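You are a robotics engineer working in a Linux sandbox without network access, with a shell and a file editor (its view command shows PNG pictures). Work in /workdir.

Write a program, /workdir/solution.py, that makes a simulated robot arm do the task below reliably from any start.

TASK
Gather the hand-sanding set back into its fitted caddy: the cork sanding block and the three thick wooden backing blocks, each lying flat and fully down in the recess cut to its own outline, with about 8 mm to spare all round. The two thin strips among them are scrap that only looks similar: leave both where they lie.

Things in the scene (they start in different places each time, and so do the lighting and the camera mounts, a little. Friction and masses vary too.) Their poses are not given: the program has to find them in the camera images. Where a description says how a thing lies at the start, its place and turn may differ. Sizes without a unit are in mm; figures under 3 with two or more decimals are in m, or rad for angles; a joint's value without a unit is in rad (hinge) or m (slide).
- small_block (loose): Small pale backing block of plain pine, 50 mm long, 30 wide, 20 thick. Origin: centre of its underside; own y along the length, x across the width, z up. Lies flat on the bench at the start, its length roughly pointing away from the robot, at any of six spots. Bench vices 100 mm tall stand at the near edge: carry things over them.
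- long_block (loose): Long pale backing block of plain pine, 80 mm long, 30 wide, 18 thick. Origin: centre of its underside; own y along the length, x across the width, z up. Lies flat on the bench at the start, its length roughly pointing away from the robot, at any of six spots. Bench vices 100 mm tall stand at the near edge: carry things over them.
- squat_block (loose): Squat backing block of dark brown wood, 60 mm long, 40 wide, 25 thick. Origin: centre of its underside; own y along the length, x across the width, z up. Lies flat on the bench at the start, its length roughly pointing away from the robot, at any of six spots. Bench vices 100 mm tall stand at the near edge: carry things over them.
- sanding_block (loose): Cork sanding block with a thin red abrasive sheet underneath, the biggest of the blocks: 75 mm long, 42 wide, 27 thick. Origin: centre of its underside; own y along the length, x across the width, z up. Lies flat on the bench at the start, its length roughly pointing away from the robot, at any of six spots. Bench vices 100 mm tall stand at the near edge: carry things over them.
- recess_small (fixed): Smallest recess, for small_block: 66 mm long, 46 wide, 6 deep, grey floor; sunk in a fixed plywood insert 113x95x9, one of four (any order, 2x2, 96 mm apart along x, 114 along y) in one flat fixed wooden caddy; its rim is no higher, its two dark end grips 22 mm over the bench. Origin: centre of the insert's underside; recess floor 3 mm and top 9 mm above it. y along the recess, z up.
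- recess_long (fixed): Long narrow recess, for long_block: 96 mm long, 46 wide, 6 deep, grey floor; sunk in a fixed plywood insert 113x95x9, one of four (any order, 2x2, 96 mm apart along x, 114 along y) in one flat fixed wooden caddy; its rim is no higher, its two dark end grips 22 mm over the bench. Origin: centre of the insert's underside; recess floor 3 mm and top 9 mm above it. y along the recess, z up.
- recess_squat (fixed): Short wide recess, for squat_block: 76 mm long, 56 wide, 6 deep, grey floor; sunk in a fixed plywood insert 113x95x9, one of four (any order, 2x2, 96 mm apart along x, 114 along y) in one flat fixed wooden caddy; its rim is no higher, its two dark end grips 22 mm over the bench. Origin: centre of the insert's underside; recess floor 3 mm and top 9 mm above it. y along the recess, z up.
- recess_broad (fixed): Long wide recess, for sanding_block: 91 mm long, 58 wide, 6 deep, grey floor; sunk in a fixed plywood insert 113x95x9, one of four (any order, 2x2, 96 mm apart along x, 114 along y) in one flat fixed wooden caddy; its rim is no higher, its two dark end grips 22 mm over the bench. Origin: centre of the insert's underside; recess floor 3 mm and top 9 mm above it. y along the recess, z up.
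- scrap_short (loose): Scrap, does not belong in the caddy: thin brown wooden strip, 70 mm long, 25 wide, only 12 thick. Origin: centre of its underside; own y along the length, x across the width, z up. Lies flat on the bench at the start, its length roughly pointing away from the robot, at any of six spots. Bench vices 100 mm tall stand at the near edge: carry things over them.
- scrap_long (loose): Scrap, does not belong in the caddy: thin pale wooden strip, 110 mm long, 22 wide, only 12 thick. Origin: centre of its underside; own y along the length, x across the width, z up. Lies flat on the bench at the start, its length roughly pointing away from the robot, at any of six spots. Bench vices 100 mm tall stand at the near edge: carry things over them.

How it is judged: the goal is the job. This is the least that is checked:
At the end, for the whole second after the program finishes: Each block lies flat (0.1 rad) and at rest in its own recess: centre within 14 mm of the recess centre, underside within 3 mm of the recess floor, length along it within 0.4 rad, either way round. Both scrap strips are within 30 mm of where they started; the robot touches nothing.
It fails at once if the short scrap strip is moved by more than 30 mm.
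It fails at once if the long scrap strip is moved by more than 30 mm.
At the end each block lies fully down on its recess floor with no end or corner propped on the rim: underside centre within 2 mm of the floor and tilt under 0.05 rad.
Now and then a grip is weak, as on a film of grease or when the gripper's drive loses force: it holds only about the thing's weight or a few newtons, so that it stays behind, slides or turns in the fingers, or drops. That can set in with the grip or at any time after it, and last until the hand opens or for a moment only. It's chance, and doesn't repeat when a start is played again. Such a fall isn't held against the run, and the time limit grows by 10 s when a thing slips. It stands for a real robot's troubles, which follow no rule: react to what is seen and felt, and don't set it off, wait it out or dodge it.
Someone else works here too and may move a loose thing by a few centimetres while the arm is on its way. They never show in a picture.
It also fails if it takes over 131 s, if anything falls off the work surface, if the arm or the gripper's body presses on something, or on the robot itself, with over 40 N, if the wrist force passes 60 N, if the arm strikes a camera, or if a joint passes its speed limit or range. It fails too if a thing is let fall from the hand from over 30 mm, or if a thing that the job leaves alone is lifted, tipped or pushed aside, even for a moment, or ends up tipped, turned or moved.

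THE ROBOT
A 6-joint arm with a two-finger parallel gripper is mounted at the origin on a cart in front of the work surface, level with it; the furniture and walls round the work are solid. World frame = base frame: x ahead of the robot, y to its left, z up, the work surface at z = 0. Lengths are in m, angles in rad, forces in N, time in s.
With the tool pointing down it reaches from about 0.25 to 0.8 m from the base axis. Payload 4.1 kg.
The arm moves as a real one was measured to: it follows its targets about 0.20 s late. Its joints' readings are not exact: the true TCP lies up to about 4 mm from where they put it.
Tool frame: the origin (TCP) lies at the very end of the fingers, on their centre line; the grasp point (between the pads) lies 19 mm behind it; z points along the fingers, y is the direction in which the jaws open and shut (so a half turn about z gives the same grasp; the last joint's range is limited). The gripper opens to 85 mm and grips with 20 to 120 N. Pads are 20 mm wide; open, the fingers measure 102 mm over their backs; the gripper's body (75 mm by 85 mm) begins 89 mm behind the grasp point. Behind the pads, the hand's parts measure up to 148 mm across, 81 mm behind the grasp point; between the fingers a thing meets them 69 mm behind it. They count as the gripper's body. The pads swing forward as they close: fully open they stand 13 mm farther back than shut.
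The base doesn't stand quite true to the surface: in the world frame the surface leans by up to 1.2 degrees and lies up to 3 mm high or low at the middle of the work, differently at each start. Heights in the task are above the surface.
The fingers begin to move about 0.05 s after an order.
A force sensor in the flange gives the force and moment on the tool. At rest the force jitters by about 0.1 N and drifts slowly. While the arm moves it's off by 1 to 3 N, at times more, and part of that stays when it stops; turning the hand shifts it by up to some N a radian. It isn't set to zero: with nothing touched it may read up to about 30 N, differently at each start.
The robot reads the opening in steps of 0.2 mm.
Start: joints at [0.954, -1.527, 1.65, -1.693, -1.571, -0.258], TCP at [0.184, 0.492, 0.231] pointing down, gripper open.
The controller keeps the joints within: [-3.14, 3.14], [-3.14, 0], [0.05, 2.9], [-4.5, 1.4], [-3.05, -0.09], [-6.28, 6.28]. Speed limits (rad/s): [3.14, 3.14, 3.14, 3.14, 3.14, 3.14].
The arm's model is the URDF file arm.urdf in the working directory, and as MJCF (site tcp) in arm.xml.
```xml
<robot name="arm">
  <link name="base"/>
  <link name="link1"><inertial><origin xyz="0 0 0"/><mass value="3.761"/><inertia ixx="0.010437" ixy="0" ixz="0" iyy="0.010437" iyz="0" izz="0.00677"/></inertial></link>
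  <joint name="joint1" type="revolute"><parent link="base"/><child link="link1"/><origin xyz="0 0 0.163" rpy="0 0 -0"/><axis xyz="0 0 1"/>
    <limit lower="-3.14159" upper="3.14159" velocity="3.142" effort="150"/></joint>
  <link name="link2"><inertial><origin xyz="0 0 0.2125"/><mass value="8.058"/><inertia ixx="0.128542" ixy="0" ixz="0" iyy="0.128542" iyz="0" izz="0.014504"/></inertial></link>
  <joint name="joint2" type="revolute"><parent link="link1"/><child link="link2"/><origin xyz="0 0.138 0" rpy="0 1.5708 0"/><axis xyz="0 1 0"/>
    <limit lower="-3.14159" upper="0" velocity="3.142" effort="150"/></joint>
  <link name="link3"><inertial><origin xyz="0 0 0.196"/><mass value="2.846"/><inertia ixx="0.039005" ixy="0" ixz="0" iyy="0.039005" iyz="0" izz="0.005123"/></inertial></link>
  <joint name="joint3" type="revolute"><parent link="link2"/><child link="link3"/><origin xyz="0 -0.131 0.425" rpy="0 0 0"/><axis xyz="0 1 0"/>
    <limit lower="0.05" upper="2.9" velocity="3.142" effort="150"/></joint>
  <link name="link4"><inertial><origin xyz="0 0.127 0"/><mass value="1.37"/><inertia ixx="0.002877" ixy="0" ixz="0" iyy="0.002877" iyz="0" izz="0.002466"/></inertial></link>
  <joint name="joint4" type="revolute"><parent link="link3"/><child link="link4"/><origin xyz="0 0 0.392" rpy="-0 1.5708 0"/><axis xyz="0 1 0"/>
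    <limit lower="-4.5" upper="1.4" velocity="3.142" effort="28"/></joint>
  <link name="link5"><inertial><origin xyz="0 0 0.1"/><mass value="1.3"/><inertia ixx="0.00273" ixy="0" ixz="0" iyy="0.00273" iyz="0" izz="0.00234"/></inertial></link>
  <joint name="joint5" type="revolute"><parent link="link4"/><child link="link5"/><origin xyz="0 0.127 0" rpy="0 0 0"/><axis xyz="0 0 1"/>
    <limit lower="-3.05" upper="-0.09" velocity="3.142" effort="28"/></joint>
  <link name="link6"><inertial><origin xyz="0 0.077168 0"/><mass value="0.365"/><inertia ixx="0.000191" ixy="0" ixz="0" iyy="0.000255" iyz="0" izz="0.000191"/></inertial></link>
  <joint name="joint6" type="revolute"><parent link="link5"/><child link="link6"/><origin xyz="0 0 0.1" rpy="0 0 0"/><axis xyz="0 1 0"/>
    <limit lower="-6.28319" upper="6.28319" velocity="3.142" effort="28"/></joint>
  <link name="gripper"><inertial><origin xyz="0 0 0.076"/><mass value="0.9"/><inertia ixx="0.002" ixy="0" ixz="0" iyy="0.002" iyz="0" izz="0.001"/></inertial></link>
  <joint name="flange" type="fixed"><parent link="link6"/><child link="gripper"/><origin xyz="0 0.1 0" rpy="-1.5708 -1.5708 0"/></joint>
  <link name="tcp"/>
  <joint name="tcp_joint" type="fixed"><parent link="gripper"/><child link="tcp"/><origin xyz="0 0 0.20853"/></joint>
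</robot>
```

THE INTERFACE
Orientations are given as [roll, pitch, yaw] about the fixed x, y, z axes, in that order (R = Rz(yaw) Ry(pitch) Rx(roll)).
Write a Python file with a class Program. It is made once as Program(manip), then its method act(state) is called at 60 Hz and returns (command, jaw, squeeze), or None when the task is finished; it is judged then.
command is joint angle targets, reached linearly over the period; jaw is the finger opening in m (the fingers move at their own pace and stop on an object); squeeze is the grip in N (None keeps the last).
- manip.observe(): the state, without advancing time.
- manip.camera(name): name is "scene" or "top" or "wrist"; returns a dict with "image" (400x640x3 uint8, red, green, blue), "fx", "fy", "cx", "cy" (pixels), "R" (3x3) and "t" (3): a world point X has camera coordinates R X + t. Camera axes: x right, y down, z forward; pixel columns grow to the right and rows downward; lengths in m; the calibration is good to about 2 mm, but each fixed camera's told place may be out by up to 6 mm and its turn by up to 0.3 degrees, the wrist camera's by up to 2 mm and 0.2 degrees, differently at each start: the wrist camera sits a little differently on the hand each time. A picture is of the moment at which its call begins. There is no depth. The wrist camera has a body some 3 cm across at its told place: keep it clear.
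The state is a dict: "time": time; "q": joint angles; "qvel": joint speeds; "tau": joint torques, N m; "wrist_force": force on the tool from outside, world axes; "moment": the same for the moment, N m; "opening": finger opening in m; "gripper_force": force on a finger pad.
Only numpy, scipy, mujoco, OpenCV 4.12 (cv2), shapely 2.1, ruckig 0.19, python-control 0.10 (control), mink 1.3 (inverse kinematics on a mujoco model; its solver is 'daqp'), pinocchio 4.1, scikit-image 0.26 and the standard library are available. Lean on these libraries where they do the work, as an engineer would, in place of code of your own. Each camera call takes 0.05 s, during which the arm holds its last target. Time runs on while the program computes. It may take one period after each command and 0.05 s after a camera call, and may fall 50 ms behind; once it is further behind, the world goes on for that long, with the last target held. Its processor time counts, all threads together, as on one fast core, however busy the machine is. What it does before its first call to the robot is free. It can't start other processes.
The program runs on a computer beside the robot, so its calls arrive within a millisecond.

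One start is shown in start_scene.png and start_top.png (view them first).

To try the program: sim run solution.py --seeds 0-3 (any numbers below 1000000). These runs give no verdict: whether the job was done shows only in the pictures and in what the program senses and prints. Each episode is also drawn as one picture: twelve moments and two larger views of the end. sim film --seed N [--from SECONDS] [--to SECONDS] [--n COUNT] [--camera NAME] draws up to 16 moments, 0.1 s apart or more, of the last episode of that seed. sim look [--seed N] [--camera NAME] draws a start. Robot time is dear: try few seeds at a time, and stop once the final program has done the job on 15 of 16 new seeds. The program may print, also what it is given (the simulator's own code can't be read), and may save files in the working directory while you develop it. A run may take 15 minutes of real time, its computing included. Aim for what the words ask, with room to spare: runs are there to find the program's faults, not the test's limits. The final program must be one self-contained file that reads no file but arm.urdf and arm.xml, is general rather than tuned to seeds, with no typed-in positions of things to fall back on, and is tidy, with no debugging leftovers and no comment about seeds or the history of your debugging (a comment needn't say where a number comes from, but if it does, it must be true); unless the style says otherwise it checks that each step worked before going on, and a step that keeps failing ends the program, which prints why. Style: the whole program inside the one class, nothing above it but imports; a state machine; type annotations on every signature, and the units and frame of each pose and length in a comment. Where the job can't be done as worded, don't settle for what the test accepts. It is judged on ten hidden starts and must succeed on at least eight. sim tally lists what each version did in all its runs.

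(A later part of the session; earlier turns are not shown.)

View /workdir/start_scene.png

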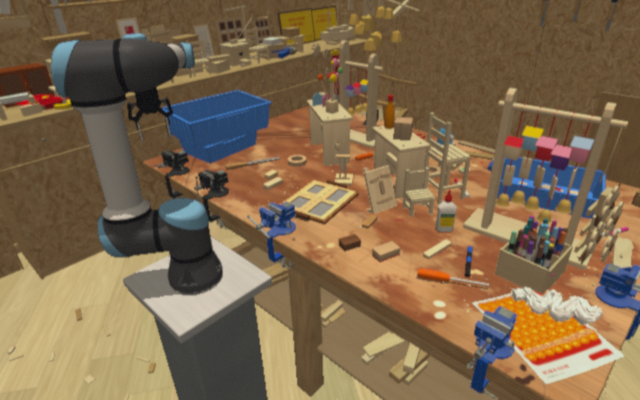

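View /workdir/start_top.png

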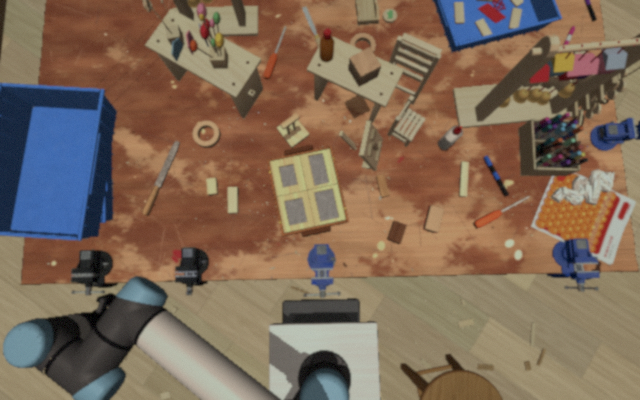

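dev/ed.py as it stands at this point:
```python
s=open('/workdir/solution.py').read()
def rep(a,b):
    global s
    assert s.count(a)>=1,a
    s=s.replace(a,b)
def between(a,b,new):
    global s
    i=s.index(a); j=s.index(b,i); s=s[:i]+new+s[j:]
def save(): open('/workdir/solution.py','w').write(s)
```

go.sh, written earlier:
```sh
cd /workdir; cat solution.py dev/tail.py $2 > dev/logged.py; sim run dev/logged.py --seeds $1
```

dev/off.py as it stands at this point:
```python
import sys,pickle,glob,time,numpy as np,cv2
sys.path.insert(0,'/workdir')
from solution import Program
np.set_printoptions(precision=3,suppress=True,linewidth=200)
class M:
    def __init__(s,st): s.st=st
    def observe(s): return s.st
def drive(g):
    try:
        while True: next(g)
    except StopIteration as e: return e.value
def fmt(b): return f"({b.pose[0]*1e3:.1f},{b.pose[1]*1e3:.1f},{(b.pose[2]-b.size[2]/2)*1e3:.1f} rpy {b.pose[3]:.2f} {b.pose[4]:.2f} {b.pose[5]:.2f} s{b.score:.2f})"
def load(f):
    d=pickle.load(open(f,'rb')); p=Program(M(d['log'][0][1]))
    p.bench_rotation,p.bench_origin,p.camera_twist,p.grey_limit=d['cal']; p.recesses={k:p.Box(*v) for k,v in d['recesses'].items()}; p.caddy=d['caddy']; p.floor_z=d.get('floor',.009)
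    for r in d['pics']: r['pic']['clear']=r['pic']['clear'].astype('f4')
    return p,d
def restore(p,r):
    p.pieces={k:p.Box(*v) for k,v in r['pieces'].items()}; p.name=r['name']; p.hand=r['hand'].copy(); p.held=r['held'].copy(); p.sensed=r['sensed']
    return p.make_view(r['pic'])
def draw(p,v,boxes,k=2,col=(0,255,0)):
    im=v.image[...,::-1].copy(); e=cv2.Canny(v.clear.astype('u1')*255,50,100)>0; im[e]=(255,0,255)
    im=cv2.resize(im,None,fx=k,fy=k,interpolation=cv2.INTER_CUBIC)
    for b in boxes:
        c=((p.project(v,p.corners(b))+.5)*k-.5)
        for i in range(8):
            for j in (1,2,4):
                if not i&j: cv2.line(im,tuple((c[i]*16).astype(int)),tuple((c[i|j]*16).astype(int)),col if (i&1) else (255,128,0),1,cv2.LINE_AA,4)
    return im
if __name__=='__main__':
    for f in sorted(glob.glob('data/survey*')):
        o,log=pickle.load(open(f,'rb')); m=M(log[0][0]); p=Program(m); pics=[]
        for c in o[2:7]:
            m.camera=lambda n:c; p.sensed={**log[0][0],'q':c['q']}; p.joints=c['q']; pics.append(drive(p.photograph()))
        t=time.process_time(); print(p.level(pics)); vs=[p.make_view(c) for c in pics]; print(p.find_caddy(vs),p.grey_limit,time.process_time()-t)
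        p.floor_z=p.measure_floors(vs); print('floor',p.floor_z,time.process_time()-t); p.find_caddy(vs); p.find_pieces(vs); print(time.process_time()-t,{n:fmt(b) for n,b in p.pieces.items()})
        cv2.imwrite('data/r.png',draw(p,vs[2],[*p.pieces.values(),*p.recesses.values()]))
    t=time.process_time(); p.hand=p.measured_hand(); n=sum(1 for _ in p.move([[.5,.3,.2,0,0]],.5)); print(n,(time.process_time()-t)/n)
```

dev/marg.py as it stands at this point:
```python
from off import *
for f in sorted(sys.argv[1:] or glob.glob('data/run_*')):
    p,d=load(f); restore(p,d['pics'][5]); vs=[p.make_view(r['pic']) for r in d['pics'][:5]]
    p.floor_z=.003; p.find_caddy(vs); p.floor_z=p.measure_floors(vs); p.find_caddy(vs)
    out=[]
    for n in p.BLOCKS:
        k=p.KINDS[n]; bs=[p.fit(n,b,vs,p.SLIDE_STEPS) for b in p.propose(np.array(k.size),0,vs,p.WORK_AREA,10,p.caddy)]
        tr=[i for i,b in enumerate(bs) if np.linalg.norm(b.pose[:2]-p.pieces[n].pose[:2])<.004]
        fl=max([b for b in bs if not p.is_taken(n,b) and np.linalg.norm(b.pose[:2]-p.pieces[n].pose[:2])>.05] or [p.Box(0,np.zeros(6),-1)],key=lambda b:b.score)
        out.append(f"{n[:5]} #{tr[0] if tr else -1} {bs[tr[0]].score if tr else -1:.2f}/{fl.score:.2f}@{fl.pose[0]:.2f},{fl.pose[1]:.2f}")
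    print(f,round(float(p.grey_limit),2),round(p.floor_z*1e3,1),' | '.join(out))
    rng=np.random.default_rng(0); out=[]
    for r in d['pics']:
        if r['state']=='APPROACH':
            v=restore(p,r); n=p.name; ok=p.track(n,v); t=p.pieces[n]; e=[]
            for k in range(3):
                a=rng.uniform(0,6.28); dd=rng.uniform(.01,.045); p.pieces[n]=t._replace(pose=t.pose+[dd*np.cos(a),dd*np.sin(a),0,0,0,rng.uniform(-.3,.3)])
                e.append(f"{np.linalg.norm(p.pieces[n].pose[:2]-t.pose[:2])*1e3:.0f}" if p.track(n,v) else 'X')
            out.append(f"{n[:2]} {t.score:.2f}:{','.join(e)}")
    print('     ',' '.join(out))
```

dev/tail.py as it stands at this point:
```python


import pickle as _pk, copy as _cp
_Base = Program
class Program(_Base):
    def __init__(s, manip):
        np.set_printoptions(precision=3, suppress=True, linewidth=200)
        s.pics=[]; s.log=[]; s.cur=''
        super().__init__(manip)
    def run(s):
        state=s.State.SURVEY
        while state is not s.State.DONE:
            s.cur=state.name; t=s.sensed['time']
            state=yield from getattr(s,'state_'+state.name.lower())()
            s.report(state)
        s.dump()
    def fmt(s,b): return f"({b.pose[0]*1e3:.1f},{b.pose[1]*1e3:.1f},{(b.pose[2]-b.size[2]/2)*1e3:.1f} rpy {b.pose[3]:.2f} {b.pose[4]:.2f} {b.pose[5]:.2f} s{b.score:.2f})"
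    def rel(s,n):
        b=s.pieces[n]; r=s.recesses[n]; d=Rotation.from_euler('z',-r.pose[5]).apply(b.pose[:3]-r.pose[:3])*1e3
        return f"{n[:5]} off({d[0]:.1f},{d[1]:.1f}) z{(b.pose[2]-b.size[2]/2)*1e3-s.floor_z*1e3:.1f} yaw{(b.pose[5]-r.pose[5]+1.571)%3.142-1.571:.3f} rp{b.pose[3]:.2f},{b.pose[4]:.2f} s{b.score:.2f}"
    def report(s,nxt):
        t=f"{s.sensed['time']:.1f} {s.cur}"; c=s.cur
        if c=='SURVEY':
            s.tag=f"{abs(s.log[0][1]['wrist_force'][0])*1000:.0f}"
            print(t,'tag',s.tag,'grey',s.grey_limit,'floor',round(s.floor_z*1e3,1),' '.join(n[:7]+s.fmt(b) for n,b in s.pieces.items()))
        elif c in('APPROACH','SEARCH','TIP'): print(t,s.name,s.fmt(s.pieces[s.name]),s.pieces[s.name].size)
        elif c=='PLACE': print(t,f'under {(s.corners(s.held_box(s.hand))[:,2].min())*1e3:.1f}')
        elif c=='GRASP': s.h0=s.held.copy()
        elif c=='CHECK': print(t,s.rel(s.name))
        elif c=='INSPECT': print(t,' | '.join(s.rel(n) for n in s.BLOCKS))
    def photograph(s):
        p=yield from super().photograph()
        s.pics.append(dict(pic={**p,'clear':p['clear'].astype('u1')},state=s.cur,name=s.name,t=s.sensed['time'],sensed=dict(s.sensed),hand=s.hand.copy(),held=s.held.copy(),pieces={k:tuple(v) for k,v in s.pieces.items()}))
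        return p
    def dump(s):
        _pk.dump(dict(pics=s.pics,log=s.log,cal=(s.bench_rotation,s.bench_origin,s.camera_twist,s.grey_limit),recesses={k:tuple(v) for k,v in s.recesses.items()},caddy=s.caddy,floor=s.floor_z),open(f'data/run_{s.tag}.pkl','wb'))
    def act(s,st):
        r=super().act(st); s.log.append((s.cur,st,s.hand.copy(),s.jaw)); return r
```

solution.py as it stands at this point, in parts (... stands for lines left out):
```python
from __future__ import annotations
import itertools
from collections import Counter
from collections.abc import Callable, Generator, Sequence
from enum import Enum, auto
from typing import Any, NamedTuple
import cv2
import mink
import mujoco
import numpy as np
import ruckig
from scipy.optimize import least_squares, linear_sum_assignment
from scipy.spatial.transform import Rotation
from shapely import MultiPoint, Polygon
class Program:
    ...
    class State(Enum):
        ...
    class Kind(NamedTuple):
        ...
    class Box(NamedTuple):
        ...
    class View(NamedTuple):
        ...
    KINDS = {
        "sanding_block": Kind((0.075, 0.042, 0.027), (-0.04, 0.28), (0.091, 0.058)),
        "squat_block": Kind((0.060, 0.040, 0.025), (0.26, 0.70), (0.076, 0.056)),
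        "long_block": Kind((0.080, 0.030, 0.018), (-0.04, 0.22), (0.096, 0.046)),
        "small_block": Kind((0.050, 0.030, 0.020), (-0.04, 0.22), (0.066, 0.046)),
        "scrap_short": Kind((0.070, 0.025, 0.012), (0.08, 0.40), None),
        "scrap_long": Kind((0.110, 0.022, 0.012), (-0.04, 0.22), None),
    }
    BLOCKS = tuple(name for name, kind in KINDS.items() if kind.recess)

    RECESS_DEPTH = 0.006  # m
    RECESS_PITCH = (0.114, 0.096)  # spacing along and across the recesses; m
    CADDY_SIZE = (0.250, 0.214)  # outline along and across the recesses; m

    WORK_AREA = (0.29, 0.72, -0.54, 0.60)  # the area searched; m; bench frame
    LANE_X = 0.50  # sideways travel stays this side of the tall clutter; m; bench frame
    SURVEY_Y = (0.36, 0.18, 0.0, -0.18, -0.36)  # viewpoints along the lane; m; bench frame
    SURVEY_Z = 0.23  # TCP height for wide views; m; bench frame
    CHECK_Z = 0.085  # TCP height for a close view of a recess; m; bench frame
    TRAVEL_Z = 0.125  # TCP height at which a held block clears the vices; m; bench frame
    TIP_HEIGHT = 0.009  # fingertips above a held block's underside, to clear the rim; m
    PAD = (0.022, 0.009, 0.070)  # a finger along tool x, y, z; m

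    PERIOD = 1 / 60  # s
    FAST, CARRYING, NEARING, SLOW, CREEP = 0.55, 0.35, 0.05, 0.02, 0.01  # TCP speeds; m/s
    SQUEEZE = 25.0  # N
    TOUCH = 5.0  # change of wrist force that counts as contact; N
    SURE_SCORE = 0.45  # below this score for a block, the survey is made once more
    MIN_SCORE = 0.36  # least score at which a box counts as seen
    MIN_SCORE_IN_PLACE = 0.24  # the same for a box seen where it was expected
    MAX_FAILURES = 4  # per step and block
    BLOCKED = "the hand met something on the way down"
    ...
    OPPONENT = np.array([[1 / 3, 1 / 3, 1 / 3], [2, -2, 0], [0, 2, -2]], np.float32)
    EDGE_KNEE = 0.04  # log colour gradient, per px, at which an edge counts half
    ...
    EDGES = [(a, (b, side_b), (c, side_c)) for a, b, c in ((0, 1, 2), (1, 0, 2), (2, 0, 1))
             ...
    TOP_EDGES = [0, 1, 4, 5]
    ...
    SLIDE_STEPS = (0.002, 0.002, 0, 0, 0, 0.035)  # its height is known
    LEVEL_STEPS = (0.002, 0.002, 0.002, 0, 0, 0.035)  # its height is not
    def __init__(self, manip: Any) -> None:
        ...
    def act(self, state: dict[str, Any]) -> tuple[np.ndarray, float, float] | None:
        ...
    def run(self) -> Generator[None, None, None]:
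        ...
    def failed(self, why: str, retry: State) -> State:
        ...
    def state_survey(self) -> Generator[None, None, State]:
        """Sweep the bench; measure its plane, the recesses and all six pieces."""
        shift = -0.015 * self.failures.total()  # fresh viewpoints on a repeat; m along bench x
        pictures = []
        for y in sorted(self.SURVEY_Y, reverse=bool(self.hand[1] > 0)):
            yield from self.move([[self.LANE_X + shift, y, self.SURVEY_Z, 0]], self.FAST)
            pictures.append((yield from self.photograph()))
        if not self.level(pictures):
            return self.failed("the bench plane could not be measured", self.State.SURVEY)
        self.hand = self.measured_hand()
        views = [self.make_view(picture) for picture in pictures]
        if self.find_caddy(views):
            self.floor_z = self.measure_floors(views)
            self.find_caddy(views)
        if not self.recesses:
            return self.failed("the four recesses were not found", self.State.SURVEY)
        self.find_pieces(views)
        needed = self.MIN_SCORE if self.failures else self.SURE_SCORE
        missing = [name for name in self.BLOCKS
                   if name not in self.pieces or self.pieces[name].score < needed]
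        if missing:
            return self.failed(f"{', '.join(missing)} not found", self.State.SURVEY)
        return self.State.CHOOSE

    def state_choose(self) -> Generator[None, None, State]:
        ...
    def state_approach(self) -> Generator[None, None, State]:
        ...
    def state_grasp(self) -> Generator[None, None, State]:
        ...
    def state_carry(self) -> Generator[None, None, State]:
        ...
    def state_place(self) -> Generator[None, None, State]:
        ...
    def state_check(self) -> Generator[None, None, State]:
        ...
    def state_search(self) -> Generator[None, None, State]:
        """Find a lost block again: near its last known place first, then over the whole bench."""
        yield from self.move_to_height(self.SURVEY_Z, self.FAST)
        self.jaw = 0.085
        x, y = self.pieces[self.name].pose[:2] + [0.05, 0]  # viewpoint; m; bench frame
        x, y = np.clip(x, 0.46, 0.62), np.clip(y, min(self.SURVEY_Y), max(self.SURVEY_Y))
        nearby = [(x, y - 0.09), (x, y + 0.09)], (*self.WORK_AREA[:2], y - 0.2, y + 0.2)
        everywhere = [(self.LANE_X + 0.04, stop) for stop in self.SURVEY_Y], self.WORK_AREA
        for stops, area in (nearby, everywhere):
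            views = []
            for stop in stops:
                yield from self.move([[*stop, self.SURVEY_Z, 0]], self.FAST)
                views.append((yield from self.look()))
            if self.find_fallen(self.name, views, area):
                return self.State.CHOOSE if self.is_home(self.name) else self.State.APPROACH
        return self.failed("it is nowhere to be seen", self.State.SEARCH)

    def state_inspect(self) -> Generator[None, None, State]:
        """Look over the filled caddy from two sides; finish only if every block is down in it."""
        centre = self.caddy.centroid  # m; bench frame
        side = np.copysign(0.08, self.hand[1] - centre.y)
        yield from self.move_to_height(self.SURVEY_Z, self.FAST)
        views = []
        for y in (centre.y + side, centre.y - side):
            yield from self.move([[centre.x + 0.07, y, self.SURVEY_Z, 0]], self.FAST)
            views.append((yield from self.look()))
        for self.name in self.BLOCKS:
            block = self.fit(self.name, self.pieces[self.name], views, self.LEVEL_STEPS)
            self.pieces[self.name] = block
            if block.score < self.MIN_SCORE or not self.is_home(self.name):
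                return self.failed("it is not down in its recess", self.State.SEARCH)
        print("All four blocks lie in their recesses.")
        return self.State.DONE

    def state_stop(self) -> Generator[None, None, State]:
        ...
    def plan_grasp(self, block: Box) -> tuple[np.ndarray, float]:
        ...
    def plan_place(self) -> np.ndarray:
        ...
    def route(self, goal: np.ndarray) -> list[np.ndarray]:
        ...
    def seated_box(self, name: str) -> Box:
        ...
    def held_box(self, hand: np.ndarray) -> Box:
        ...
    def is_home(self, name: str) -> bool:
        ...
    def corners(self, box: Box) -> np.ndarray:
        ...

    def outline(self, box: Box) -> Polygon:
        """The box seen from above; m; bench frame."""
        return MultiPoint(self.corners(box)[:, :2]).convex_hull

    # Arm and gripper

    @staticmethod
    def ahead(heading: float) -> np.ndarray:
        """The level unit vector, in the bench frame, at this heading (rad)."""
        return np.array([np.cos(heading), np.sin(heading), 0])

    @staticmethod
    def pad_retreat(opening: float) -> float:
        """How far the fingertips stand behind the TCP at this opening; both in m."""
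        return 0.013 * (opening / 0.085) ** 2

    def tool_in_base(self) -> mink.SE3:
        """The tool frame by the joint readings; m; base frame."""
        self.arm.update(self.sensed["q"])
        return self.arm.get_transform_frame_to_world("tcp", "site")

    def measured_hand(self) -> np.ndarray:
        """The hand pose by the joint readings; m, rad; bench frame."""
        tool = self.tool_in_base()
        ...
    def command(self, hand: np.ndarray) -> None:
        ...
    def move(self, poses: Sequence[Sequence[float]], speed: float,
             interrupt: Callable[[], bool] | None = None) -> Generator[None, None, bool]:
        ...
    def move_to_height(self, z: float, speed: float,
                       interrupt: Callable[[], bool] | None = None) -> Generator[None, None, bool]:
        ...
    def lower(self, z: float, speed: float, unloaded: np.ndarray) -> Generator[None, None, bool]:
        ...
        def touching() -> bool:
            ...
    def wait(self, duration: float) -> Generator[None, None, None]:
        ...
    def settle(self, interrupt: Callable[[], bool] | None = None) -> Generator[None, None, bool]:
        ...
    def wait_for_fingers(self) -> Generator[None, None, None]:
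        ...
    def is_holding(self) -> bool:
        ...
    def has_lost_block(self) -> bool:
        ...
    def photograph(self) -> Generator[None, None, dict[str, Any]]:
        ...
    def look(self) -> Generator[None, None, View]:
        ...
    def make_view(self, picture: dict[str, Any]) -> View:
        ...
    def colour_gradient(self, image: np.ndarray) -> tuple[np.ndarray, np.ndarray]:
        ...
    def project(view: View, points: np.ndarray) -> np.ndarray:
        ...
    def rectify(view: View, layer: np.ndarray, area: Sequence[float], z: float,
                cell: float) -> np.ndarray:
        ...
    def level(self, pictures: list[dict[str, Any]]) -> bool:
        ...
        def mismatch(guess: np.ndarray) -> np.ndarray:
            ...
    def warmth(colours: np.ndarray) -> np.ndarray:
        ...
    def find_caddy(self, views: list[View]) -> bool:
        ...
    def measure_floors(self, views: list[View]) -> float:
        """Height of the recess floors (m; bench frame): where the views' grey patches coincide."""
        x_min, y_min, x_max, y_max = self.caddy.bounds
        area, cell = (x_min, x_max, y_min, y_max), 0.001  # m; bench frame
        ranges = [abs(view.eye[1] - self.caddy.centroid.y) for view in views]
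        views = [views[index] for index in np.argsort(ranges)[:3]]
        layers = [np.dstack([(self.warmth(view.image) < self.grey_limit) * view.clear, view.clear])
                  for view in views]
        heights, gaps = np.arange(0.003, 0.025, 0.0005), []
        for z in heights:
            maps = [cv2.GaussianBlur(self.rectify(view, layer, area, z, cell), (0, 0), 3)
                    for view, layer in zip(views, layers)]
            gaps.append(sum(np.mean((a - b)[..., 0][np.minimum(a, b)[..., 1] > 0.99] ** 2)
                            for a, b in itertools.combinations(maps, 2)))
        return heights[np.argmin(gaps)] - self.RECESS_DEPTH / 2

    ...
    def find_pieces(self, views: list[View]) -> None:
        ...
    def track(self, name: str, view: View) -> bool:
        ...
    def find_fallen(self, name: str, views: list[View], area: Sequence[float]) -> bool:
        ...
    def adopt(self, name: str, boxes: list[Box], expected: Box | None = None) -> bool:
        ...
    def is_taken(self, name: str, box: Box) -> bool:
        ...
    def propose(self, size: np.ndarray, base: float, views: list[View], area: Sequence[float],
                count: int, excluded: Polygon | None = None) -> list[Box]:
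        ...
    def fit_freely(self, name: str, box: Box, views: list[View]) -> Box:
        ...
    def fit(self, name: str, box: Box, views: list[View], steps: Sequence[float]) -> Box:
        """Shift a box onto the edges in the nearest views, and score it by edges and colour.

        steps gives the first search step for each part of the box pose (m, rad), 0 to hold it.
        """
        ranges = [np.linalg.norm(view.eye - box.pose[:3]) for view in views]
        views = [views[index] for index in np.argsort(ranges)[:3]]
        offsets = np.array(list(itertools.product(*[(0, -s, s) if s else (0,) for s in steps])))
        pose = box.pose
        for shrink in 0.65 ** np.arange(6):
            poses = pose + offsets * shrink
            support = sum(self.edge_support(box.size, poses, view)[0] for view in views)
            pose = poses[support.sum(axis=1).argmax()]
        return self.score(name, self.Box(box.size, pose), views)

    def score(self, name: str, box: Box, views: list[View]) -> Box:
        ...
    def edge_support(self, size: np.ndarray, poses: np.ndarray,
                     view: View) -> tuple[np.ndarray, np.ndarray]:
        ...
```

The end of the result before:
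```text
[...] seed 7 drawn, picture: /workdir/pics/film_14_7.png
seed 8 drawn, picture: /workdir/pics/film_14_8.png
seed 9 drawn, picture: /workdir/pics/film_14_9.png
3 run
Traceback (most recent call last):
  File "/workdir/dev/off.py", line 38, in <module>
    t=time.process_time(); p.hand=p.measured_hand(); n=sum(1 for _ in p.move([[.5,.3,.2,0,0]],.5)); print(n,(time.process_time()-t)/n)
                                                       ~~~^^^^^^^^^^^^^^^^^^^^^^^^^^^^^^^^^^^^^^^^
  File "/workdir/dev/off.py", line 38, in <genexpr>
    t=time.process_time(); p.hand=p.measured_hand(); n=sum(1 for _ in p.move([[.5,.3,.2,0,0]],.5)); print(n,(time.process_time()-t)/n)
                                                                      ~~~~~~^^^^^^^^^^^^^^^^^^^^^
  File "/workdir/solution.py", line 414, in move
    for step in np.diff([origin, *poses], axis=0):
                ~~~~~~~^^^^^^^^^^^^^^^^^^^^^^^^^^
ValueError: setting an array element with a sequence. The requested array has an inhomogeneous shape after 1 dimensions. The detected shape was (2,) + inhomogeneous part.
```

```bash
cd /workdir; sed -i '$d' dev/off.py; python - <<'E'
import pickle,cv2,numpy as np
d=pickle.load(open('data/run_1891.pkl','rb'))
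ims=[r['pic']['image'][...,::-1] for r in d['pics'][:4]]
cv2.imwrite('data/r.png',np.vstack([np.hstack(ims[:2]),np.hstack(ims[2:])]))
E
```

View /workdir/data/r.png

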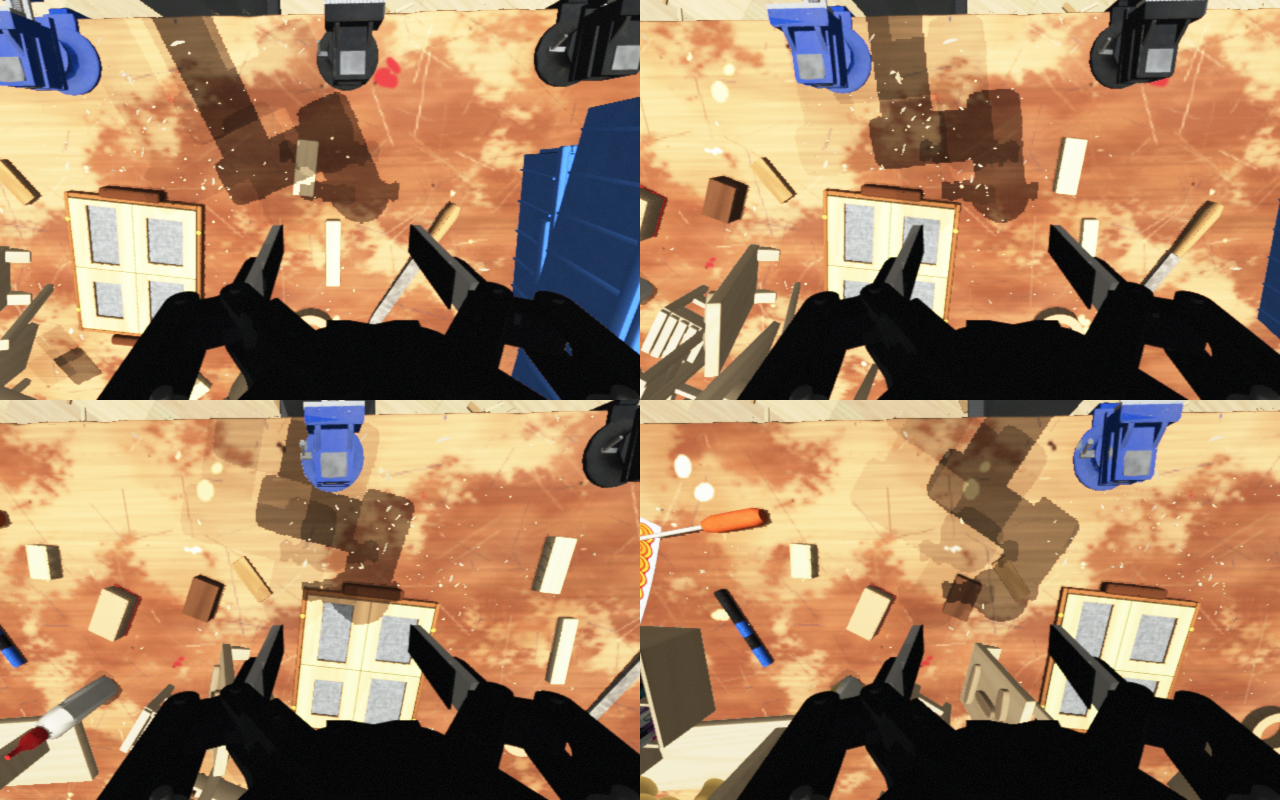

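```bash
cd /workdir; rm pics/look_*; for s in 7 $(seq 10 38); do sim look --seed $s --camera top; done > data/looks.txt; python - <<'E'
import cv2,numpy as np
fs=[l.split()[-1] for l in open('/workdir/data/looks.txt') if 'picture' in l]
ims=[]
for s,f in zip([7,*range(10,39)],fs):
    im=cv2.imread(f)[70:290,130:530].copy(); cv2.putText(im,str(s),(0,20),0,.7,(255,255,255),2); ims.append(im)
cv2.imwrite('/workdir/data/r.png',np.vstack([np.hstack(ims[i:i+5]) for i in range(0,30,5)]))
E
```

View /workdir/data/r.png

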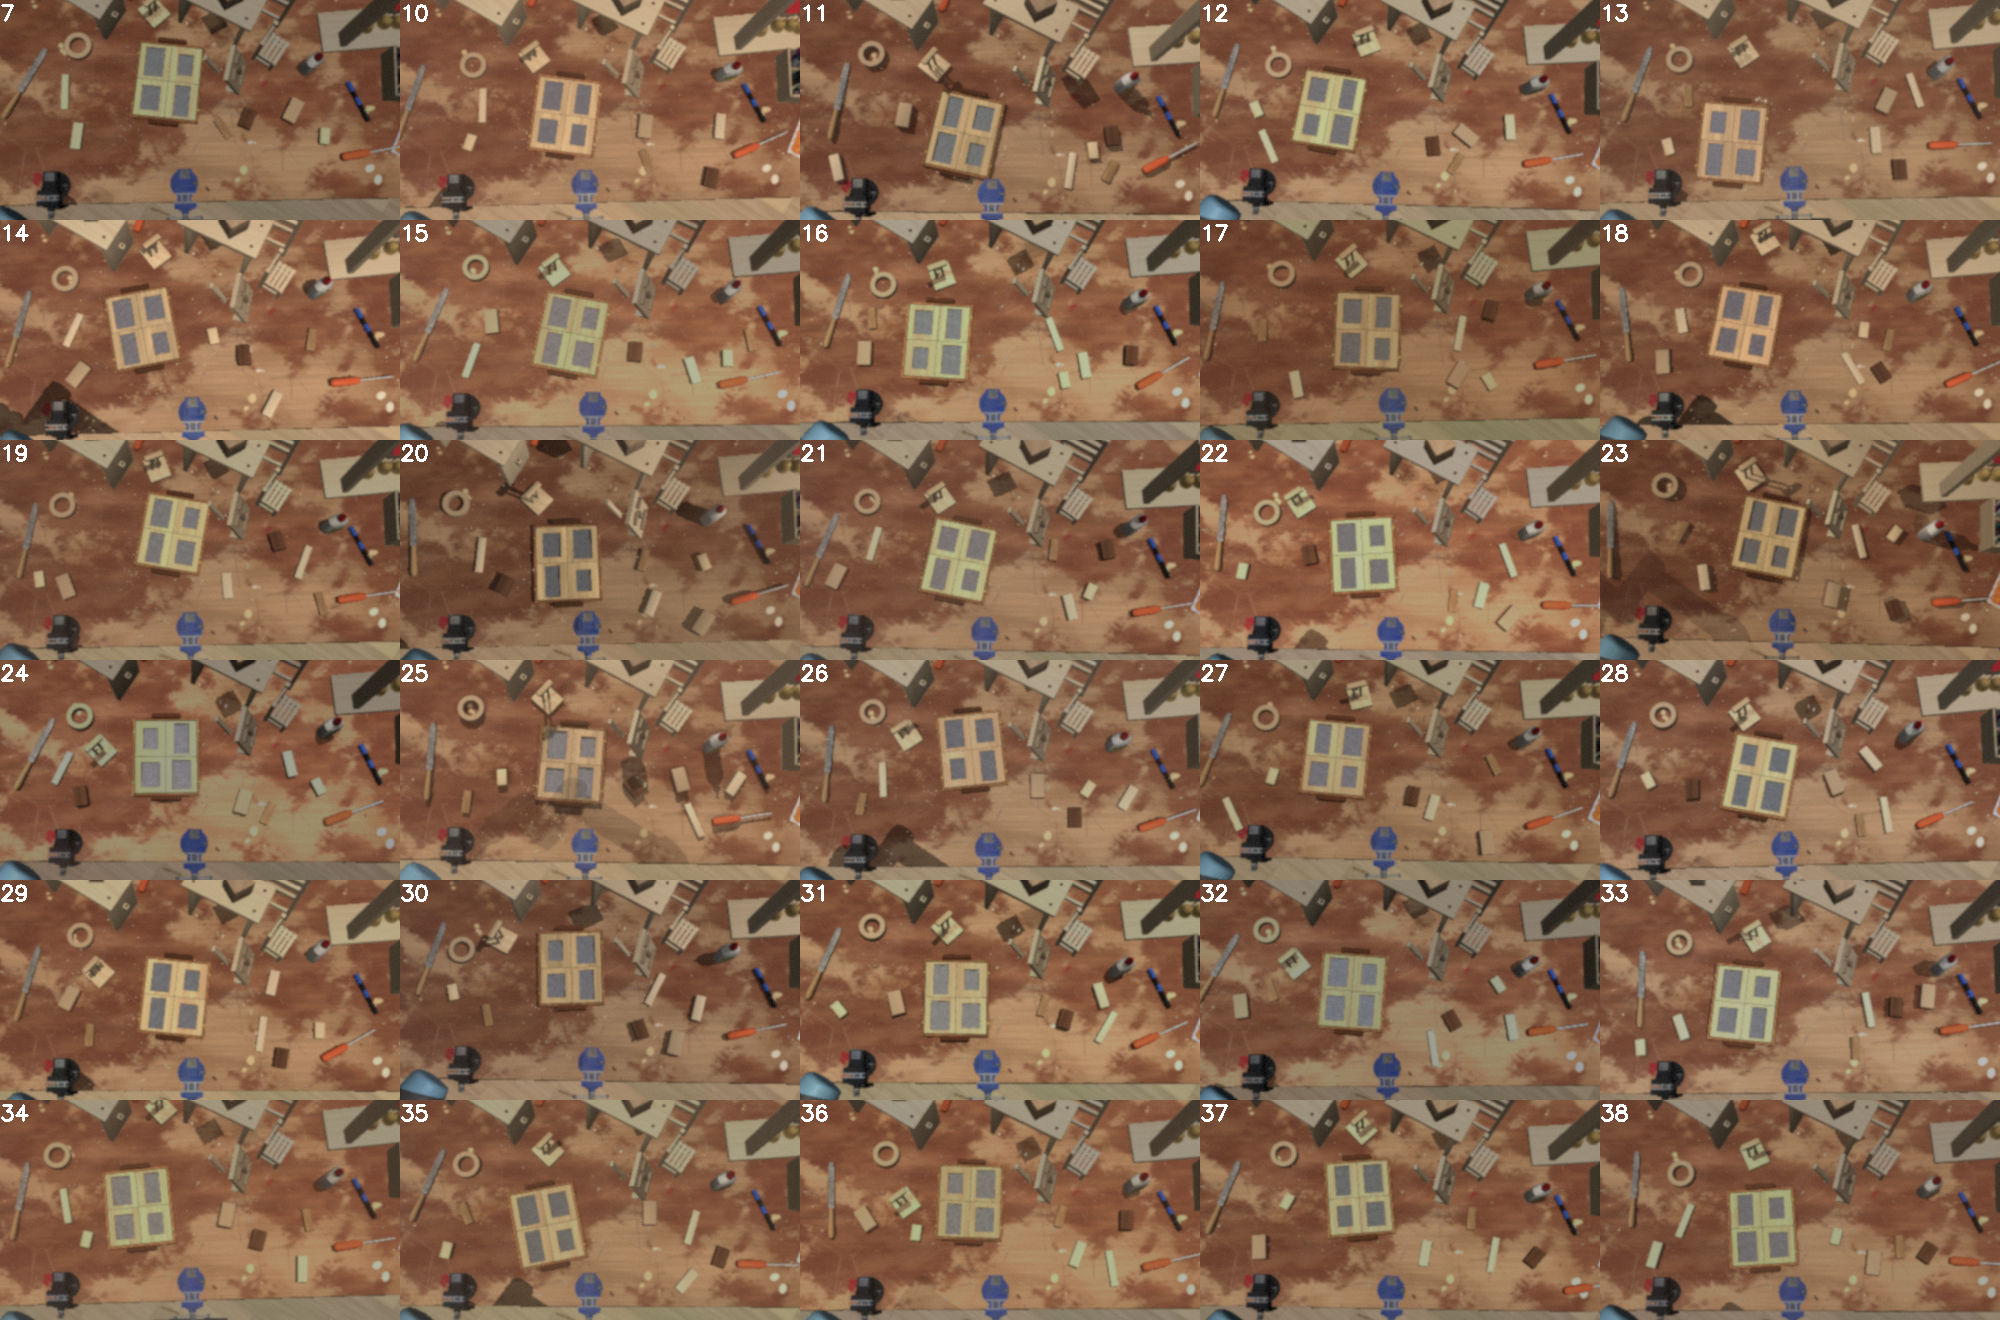

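```bash
cd /workdir/dev; python - <<'E'
from ed import *
rep("WORK_AREA = (0.29, 0.72,","WORK_AREA = (0.29, 0.82,")
rep("    SURVEY_Y = (0.36, 0.18, 0.0, -0.18, -0.36)  # viewpoints along the lane; m; bench frame\n",
"""    # TCP x, y for the views that cover the area, a near row and a far one; m; bench frame.
    VIEWPOINTS = ((0.49, 0.36), (0.49, 0.18), (0.49, 0.0), (0.49, -0.18), (0.49, -0.36),
                  (0.62, -0.12), (0.62, 0.06), (0.62, 0.24))
    VIEW_LIMITS = ((0.46, -0.36), (0.66, 0.36))  # least and greatest x, y of other wide views
""")
between("        shift = -0.015","            pictures.append","""        shift = 0.015 * self.failures.total()  # for fresh views on a repeat; m along bench y
        pictures = []
        for x, y in self.VIEWPOINTS:
            yield from self.move([[x, y - shift, self.SURVEY_Z, 0]], self.FAST)
""")
between("        x, y = self.pieces[self.name].pose[:2] + [0.05","        nearby =","""        x, y = np.clip(self.pieces[self.name].pose[:2] + [0.05, 0], *self.VIEW_LIMITS)  # m; bench
""")
rep("""        everywhere = [(self.LANE_X + 0.04, stop) for stop in self.SURVEY_Y], self.WORK_AREA
        for stops, area in (nearby, everywhere):""","""        for stops, area in (nearby, (self.VIEWPOINTS, self.WORK_AREA)):""")
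between("        centre = self.caddy.centroid","        for self.name in","""        centre = self.caddy.centroid
        x, y = np.clip([centre.x + 0.07, centre.y], *self.VIEW_LIMITS)  # m; bench frame
        side = np.copysign(0.08, self.hand[1] - y)  # m along bench y
        yield from self.move_to_height(self.SURVEY_Z, self.FAST)
        views = []
        for stop in (y + side, y - side):
            yield from self.move([[x, stop, self.SURVEY_Z, 0]], self.FAST)
            views.append((yield from self.look()))
""")
rep("""        ranges = [abs(view.eye[1] - self.caddy.centroid.y) for view in views]
        views = [views[index] for index in np.argsort(ranges)[:3]]
""","""        views = self.nearest(views, np.array(self.caddy.centroid.coords[0]), 4)
""")
rep("""        ranges = [np.linalg.norm(view.eye - box.pose[:3]) for view in views]
        views = [views[index] for index in np.argsort(ranges)[:3]]
""","""        views = self.nearest(views, box.pose[:2], 4)
""")
rep("""    @staticmethod
    def project(""",'''    @staticmethod
    def nearest(views: list[View], place: np.ndarray, count: int) -> list[View]:
        """The views taken nearest to a place (x, y; m; bench frame)."""
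        ranges = [np.linalg.norm(view.eye[:2] - place) for view in views]
        return [views[index] for index in np.argsort(ranges)[:count]]

    @staticmethod
    def project(''')
rep("TRAVEL_Z = 0.125","TRAVEL_Z = 0.135")
save()
E
cd ..; sed -i "s/restore(p,d\['pics'\]\[5\]); vs=\[p.make_view(r\['pic'\]) for r in d\['pics'\]\[:5\]\]/K=[r['state'] for r in d['pics']].index('APPROACH'); restore(p,d['pics'][K]); vs=[p.make_view(r['pic']) for r in d['pics'][max(0,K-8):K]]/" dev/marg.py; mkdir -p data/old; mv data/run_* data/old
sed -i "s/elif c in('APPROACH'/elif c in('APPROACH'/; s/elif c=='PLACE': print(t,/elif c=='PLACE': print(t,f'minforce {min(l[1][\"gripper_force\"] for l in s.log[s.i0:] if l[0]==\"CARRY\"):.0f}',/; s/elif c=='GRASP': s.h0=s.held.copy()/elif c=='GRASP': s.i0=len(s.log)/" dev/tail.py
bash dev/go.sh 7,20,21,23,24,36
```

```text
seed 7: stopped at 65.46 s: the arm or the gripper's body pressed on something with over 40 N (gripper body on grip_board_c1) (65.46 s, 3.02 s of it while the program computed)
  peaks (forces smoothed over 0.04 s; joint_speed as a share of its limit): {'wrist_N': 44.89, 'joint_speed': 0.45}
  printed:
    10.8 SURVEY tag 1891 grey 0.07524939 floor 9.5 long_bl(485.1,320.4,0.0 rpy 0.00 0.00 -0.11 s0.81) sanding(553.8,-335.8,0.0 rpy 0.00 0.00 -0.50 s0.78) scrap_l(620.5,359.8,0.0 rpy 0.00 0.00 -0.00 s0.77) small_b(474.6,-430.0,0.0 rpy 0.00 0.00 -0.10 s0.75) squat_b(531.2,-195.9,0.0 rpy 0.00 0.00 -0.40 s0.65) scrap_s(503.6,-121.6,0.0 rpy 0.00 0.00 0.61 s0.53)
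    16.5 APPROACH long_block (484.7,320.0,0.0 rpy 0.00 0.00 -0.12 s0.71) [0.08  0.03  0.018]
    24.6 PLACE minforce 27 under 10.2
    25.6 CHECK long_ off(1.2,-1.3) z0.0 yaw-0.011 rp0.00,0.00 s0.70
    29.0 APPROACH squat_block (531.0,-196.9,0.0 rpy 0.00 0.00 -0.41 s0.56) [0.06  0.04  0.025]
    37.9 PLACE minforce 27 under 8.9
    38.9 CHECK squat off(-0.1,-1.3) z0.0 yaw-0.012 rp0.00,0.00 s0.64
    42.8 APPROACH sanding_block (551.8,-337.0,0.0 rpy 0.00 0.00 -0.48 s0.66) [0.075 0.042 0.027]
    52.6 PLACE minforce 27 under 7.5
    53.5 CHECK sandi off(-0.4,-1.4) z-0.0 yaw0.008 rp0.00,0.00 s0.67
    57.5 APPROACH small_block (474.0,-431.3,0.0 rpy 0.00 0.00 -0.09 s0.59) [0.05 0.03 0.02]
seed 20: ran (90.26 s, 7.12 s of it while the program computed)
  peaks (forces smoothed over 0.04 s; joint_speed as a share of its limit): {'wrist_N': 13.16, 'joint_speed': 0.45}; upsets: ['small_block was moved 26 mm at 6.5 s']
  printed:
    10.8 s, survey: small_block not found
    10.8 SURVEY tag 7375 grey 0.23822398 floor 8.5 scrap_l(562.0,324.6,0.0 rpy 0.00 0.00 -0.10 s0.76) long_bl(402.4,-202.1,0.0 rpy 0.00 0.00 -0.40 s0.65) sanding(340.6,-351.2,0.0 rpy 0.00 0.00 -0.60 s0.62) scrap_s(537.1,-180.0,0.0 rpy 0.00 0.00 -0.26 s0.51) squat_b(465.6,249.5,0.0 rpy 0.00 0.00 -0.46 s0.49) small_b(506.0,-352.0,0.0 rpy 0.00 0.00 0.33 s0.41)
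    23.4 SURVEY tag 7375 grey 0.22310084 floor 8.0 scrap_l(562.0,324.7,0.0 rpy 0.00 0.00 -0.10 s0.75) small_b(505.8,-351.8,0.0 rpy 0.00 0.00 0.33 s0.70) long_bl(402.5,-202.4,0.0 rpy 0.00 0.00 -0.40 s0.68) sanding(341.0,-351.0,0.0 rpy 0.00 0.00 -0.62 s0.64) scrap_s(536.9,-180.2,0.0 rpy 0.00 0.00 -0.26 s0.50) squat_b(465.3,249.4,0.0 rpy 0.00 0.00 -0.45 s0.50)
    29.5 APPROACH squat_block (465.1,249.8,0.0 rpy 0.00 0.00 -0.45 s0.44) [0.06  0.04  0.025]
    37.6 PLACE minforce 26 under 9.6
    38.6 CHECK squat off(1.0,-0.5) z0.0 yaw-0.010 rp0.00,0.00 s0.69
    42.0 APPROACH long_block (401.8,-202.5,0.0 rpy 0.00 0.00 -0.41 s0.72) [0.08  0.03  0.018]
    49.7 PLACE minforce 26 under 9.2
    50.7 CHECK long_ off(0.3,-0.8) z0.0 yaw-0.005 rp0.00,0.00 s0.73
    54.1 APPROACH small_block (506.0,-352.0,0.0 rpy 0.00 0.00 0.34 s0.69) [0.05 0.03 0.02]
    62.2 PLACE minforce 27 under 8.7
    63.2 CHECK small off(-0.4,-0.7) z0.0 yaw-0.012 rp0.00,0.00 s0.72
    66.4 APPROACH sanding_block (339.4,-352.3,0.0 rpy 0.00 0.00 -0.62 s0.56) [0.075 0.042 0.027]
    69.9 s, sanding_block: it slipped out of the fingers
    73.0 SEARCH sanding_block (340.4,-351.7,-3.7 rpy 0.00 0.00 -0.63 s0.62) [0.075 0.042 0.027]
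    76.0 APPROACH sanding_block (340.5,-353.7,-3.7 rpy 0.00 0.00 -0.65 s0.58) [0.075 0.042 0.027]
    85.2 PLACE minforce 26 under 6.0
    86.1 CHECK sandi off(-3.0,-0.4) z-0.0 yaw0.012 rp0.00,0.00 s0.68
    All four blocks lie in their recesses.
    88.7 INSPECT sandi off(-2.0,-0.8) z-3.6 yaw0.021 rp0.00,0.00 s0.72 | squat off(0.4,0.0) z-2.1 yaw-0.010 rp0.00,0.00 s0.67 | long_ off(-0.1,-0.7) z-0.1 yaw0.000 rp0.00,0.00 s0.71 | small off(-1.0,-0.9) z-1.1 yaw-0.016 rp0.00,0.00 s0.73
seed 21: ran (70.06 s, 3.41 s of it while the program computed)
  peaks (forces smoothed over 0.04 s; joint_speed as a share of its limit): {'wrist_N': 9.19, 'joint_speed': 0.57}
  printed:
    10.8 SURVEY tag 4707 grey 0.13806382 floor 8.5 sanding(494.5,461.9,0.0 rpy 0.00 0.00 -0.38 s0.78) scrap_l(602.4,356.0,0.0 rpy 0.00 0.00 -0.22 s0.77) long_bl(419.6,-259.6,0.0 rpy 0.00 0.00 0.24 s0.73) small_b(468.4,-321.9,0.0 rpy 0.00 0.00 -0.42 s0.72) scrap_s(599.1,-210.2,0.0 rpy 0.00 0.00 -0.11 s0.66) squat_b(601.4,-376.2,0.0 rpy 0.00 0.00 0.19 s0.60)
    16.9 APPROACH sanding_block (494.7,462.1,0.0 rpy 0.00 0.00 -0.38 s0.65) [0.075 0.042 0.027]
    25.3 PLACE minforce 4 under 16.6
    26.2 CHECK sandi off(0.9,-0.4) z-0.0 yaw-0.001 rp0.00,0.00 s0.59
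    29.6 APPROACH long_block (420.1,-260.3,0.0 rpy 0.00 0.00 0.25 s0.71) [0.08  0.03  0.018]
    37.9 PLACE minforce 26 under 8.0
    38.9 CHECK long_ off(-0.6,-0.5) z0.0 yaw-0.007 rp0.00,0.00 s0.74
    42.3 APPROACH small_block (468.4,-322.6,0.0 rpy 0.00 0.00 -0.42 s0.73) [0.05 0.03 0.02]
    50.4 PLACE minforce 27 under 7.9
    51.4 CHECK small off(0.4,0.1) z0.0 yaw0.000 rp0.00,0.00 s0.74
    55.0 APPROACH squat_block (601.7,-377.9,0.0 rpy 0.00 0.00 0.19 s0.60) [0.06  0.04  0.025]
    64.8 PLACE minforce 28 under 6.5
    65.8 CHECK squat off(0.0,0.0) z0.0 yaw-0.004 rp0.00,0.00 s0.73
    All four blocks lie in their recesses.
    68.5 INSPECT sandi off(-0.2,-0.4) z0.3 yaw-0.010 rp0.00,0.00 s0.70 | squat off(-1.0,1.3) z-2.7 yaw-0.012 rp0.00,0.00 s0.78 | long_ off(-0.8,0.3) z-0.5 yaw0.006 rp0.00,0.00 s0.69 | small off(-0.5,0.3) z-0.8 yaw0.000 rp0.00,0.00 s0.72
seed 23: ran (69.87 s, 3.6 s of it while the program computed)
  peaks (forces smoothed over 0.04 s; joint_speed as a share of its limit): {'wrist_N': 10.3, 'joint_speed': 0.59}; upsets: ['small_block was moved 27 mm at 6.6 s']
  printed:
    10.8 SURVEY tag 8786 grey 0.21438722 floor 8.5 long_bl(473.3,248.3,0.0 rpy 0.00 0.00 0.20 s0.82) scrap_l(604.0,-233.2,0.0 rpy 0.00 0.00 0.25 s0.78) small_b(651.3,-327.0,0.0 rpy 0.00 0.00 -0.62 s0.68) squat_b(391.0,-341.7,0.0 rpy 0.00 0.00 0.36 s0.65) sanding(429.7,-148.5,0.0 rpy 0.00 0.00 -0.19 s0.61) scrap_s(616.7,328.0,0.0 rpy 0.00 0.00 -0.45 s0.52)
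    17.0 APPROACH long_block (473.6,248.1,0.0 rpy 0.00 0.00 0.19 s0.80) [0.08  0.03  0.018]
    24.4 PLACE minforce 1 under 14.9
    25.4 CHECK long_ off(0.5,0.4) z0.0 yaw-0.003 rp0.00,0.00 s0.78
    28.8 APPROACH sanding_block (428.8,-149.7,0.0 rpy 0.00 0.00 -0.18 s0.58) [0.075 0.042 0.027]
    37.4 PLACE minforce 17 under 6.5
    38.3 CHECK sandi off(0.0,0.0) z-0.0 yaw-0.006 rp0.00,0.00 s0.68
    42.3 APPROACH small_block (650.8,-329.9,0.0 rpy 0.00 0.00 -0.62 s0.74) [0.05 0.03 0.02]
    51.1 PLACE minforce 27 under 8.1
    52.1 CHECK small off(0.2,0.2) z0.0 yaw0.006 rp0.00,0.00 s0.78
    55.4 APPROACH squat_block (390.8,-341.9,0.0 rpy 0.00 0.00 0.36 s0.73) [0.06  0.04  0.025]
    64.4 PLACE minforce 26 under 8.0
    65.5 CHECK squat off(0.0,0.0) z0.0 yaw-0.002 rp0.00,0.00 s0.79
    All four blocks lie in their recesses.
    68.3 INSPECT sandi off(1.9,1.8) z-2.4 yaw-0.004 rp0.00,0.00 s0.70 | squat off(-0.4,1.4) z-3.3 yaw0.004 rp0.00,0.00 s0.82 | long_ off(0.1,1.0) z-1.4 yaw-0.003 rp0.00,0.00 s0.74 | small off(0.1,0.7) z0.6 yaw0.006 rp0.00,0.00 s0.73
seed 24: ran (82.38 s, 6.05 s of it while the program computed)
  peaks (forces smoothed over 0.04 s; joint_speed as a share of its limit): {'wrist_N': 8.82, 'joint_speed': 0.47}; upsets: ['small_block was moved 35 mm at 6.6 s']
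  printed:
    10.8 s, survey: small_block not found
    10.8 SURVEY tag 779 grey 0.07442894 floor 9.5 long_bl(579.4,-295.2,0.0 rpy 0.00 0.00 0.21 s0.81) scrap_l(565.5,406.2,0.0 rpy 0.00 0.00 -0.43 s0.66) sanding(461.4,-148.0,0.0 rpy 0.00 0.00 -0.30 s0.58) scrap_s(427.6,-226.1,0.0 rpy 0.00 0.00 -0.43 s0.58) squat_b(477.7,343.6,0.0 rpy 0.00 0.00 0.18 s0.57) small_b(477.6,-395.1,0.0 rpy 0.00 0.00 0.45 s0.40)
    23.2 SURVEY tag 779 grey 0.07156113 floor 10.0 long_bl(579.4,-295.1,0.0 rpy 0.00 0.00 0.21 s0.80) small_b(477.8,-394.8,0.0 rpy 0.00 0.00 0.45 s0.71) scrap_l(565.1,406.4,0.0 rpy 0.00 0.00 -0.43 s0.69) squat_b(477.4,343.6,0.0 rpy 0.00 0.00 0.17 s0.58) sanding(460.7,-149.2,0.0 rpy 0.00 0.00 -0.30 s0.53) scrap_s(427.8,-226.2,0.0 rpy 0.00 0.00 -0.44 s0.50)
    28.9 APPROACH squat_block (478.2,343.9,0.0 rpy 0.00 0.00 0.17 s0.57) [0.06  0.04  0.025]
    37.1 PLACE minforce 27 under 9.5
    38.2 CHECK squat off(-0.3,-2.3) z0.0 yaw-0.021 rp0.00,0.00 s0.73
    41.4 APPROACH sanding_block (460.1,-148.4,0.0 rpy 0.00 0.00 -0.28 s0.53) [0.075 0.042 0.027]
    50.0 PLACE minforce 17 under 8.0
    50.9 CHECK sandi off(0.8,-2.5) z-0.0 yaw0.003 rp0.00,0.00 s0.61
    54.6 APPROACH long_block (581.2,-295.8,0.0 rpy 0.00 0.00 0.21 s0.79) [0.08  0.03  0.018]
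    63.4 PLACE minforce 4 under 8.0
    64.5 CHECK long_ off(-0.5,-2.4) z0.0 yaw-0.004 rp0.00,0.00 s0.73
    68.1 APPROACH small_block (478.6,-394.9,0.0 rpy 0.00 0.00 0.47 s0.65) [0.05 0.03 0.02]
    77.3 PLACE minforce 26 under 9.5
    78.3 CHECK small off(0.5,-2.4) z0.0 yaw0.017 rp0.00,0.00 s0.78
    All four blocks lie in their recesses.
    80.9 INSPECT sandi off(1.2,-2.1) z-2.9 yaw-0.005 rp0.00,0.00 s0.74 | squat off(-1.6,-2.0) z0.1 yaw0.001 rp0.00,0.00 s0.81 | long_ off(-0.7,-1.7) z-2.2 yaw-0.008 rp0.00,0.00 s0.71 | small off(0.2,-2.2) z0.2 yaw0.019 rp0.00,0.00 s0.71
seed 36: ran (70.53 s, 2.85 s of it while the program computed)
  peaks (forces smoothed over 0.04 s; joint_speed as a share of its limit): {'wrist_N': 11.92, 'joint_speed': 0.45}
  printed:
    10.8 SURVEY tag 5359 grey 0.15109593 floor 8.5 small_b(514.6,243.9,0.0 rpy 0.00 0.00 -0.11 s0.79) long_bl(446.2,-250.7,0.0 rpy 0.00 0.00 -0.40 s0.73) sanding(557.5,401.1,0.0 rpy 0.00 0.00 0.60 s0.68) scrap_l(403.1,-352.5,0.0 rpy 0.00 0.00 0.11 s0.68) squat_b(549.9,-403.6,0.0 rpy 0.00 0.00 -0.07 s0.62) scrap_s(564.4,-203.3,0.0 rpy 0.00 0.00 -0.27 s0.59)
    16.4 APPROACH small_block (515.1,243.6,0.0 rpy 0.00 0.00 -0.12 s0.78) [0.05 0.03 0.02]
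    24.3 PLACE minforce 26 under 10.3
    25.4 CHECK small off(0.5,0.2) z0.0 yaw-0.002 rp0.00,0.00 s0.74
    29.2 APPROACH sanding_block (558.7,401.8,0.0 rpy 0.00 0.00 0.61 s0.69) [0.075 0.042 0.027]
    38.4 PLACE minforce 28 under 9.8
    39.3 CHECK sandi off(0.9,0.5) z-0.0 yaw-0.006 rp0.00,0.00 s0.64
    42.8 APPROACH long_block (446.5,-251.1,0.0 rpy 0.00 0.00 -0.39 s0.72) [0.08  0.03  0.018]
    51.0 PLACE minforce 26 under 9.6
    52.0 CHECK long_ off(0.8,0.4) z0.0 yaw-0.005 rp0.00,0.00 s0.70
    56.0 APPROACH squat_block (550.5,-404.8,0.0 rpy 0.00 0.00 -0.06 s0.67) [0.06  0.04  0.025]
    65.1 PLACE minforce 28 under 8.5
    66.1 CHECK squat off(0.1,0.2) z0.0 yaw-0.002 rp0.00,0.00 s0.74
    All four blocks lie in their recesses.
    69.0 INSPECT sandi off(-0.0,0.2) z-4.2 yaw0.002 rp0.00,0.00 s0.71 | squat off(-1.0,-0.7) z-1.3 yaw-0.016 rp0.00,0.00 s0.81 | long_ off(-1.0,0.2) z-0.2 yaw-0.002 rp0.00,0.00 s0.63 | small off(0.1,0.4) z-0.9 yaw0.004 rp0.00,0.00 s0.69
seed 7 drawn, picture: /workdir/pics/film_20_7.png
seed 20 drawn, picture: /workdir/pics/film_20_20.png
seed 21 drawn, picture: /workdir/pics/film_20_21.png
seed 23 drawn, picture: /workdir/pics/film_20_23.png
seed 24 drawn, picture: /workdir/pics/film_20_24.png
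seed 36 drawn, picture: /workdir/pics/film_20_36.png
6 run
```

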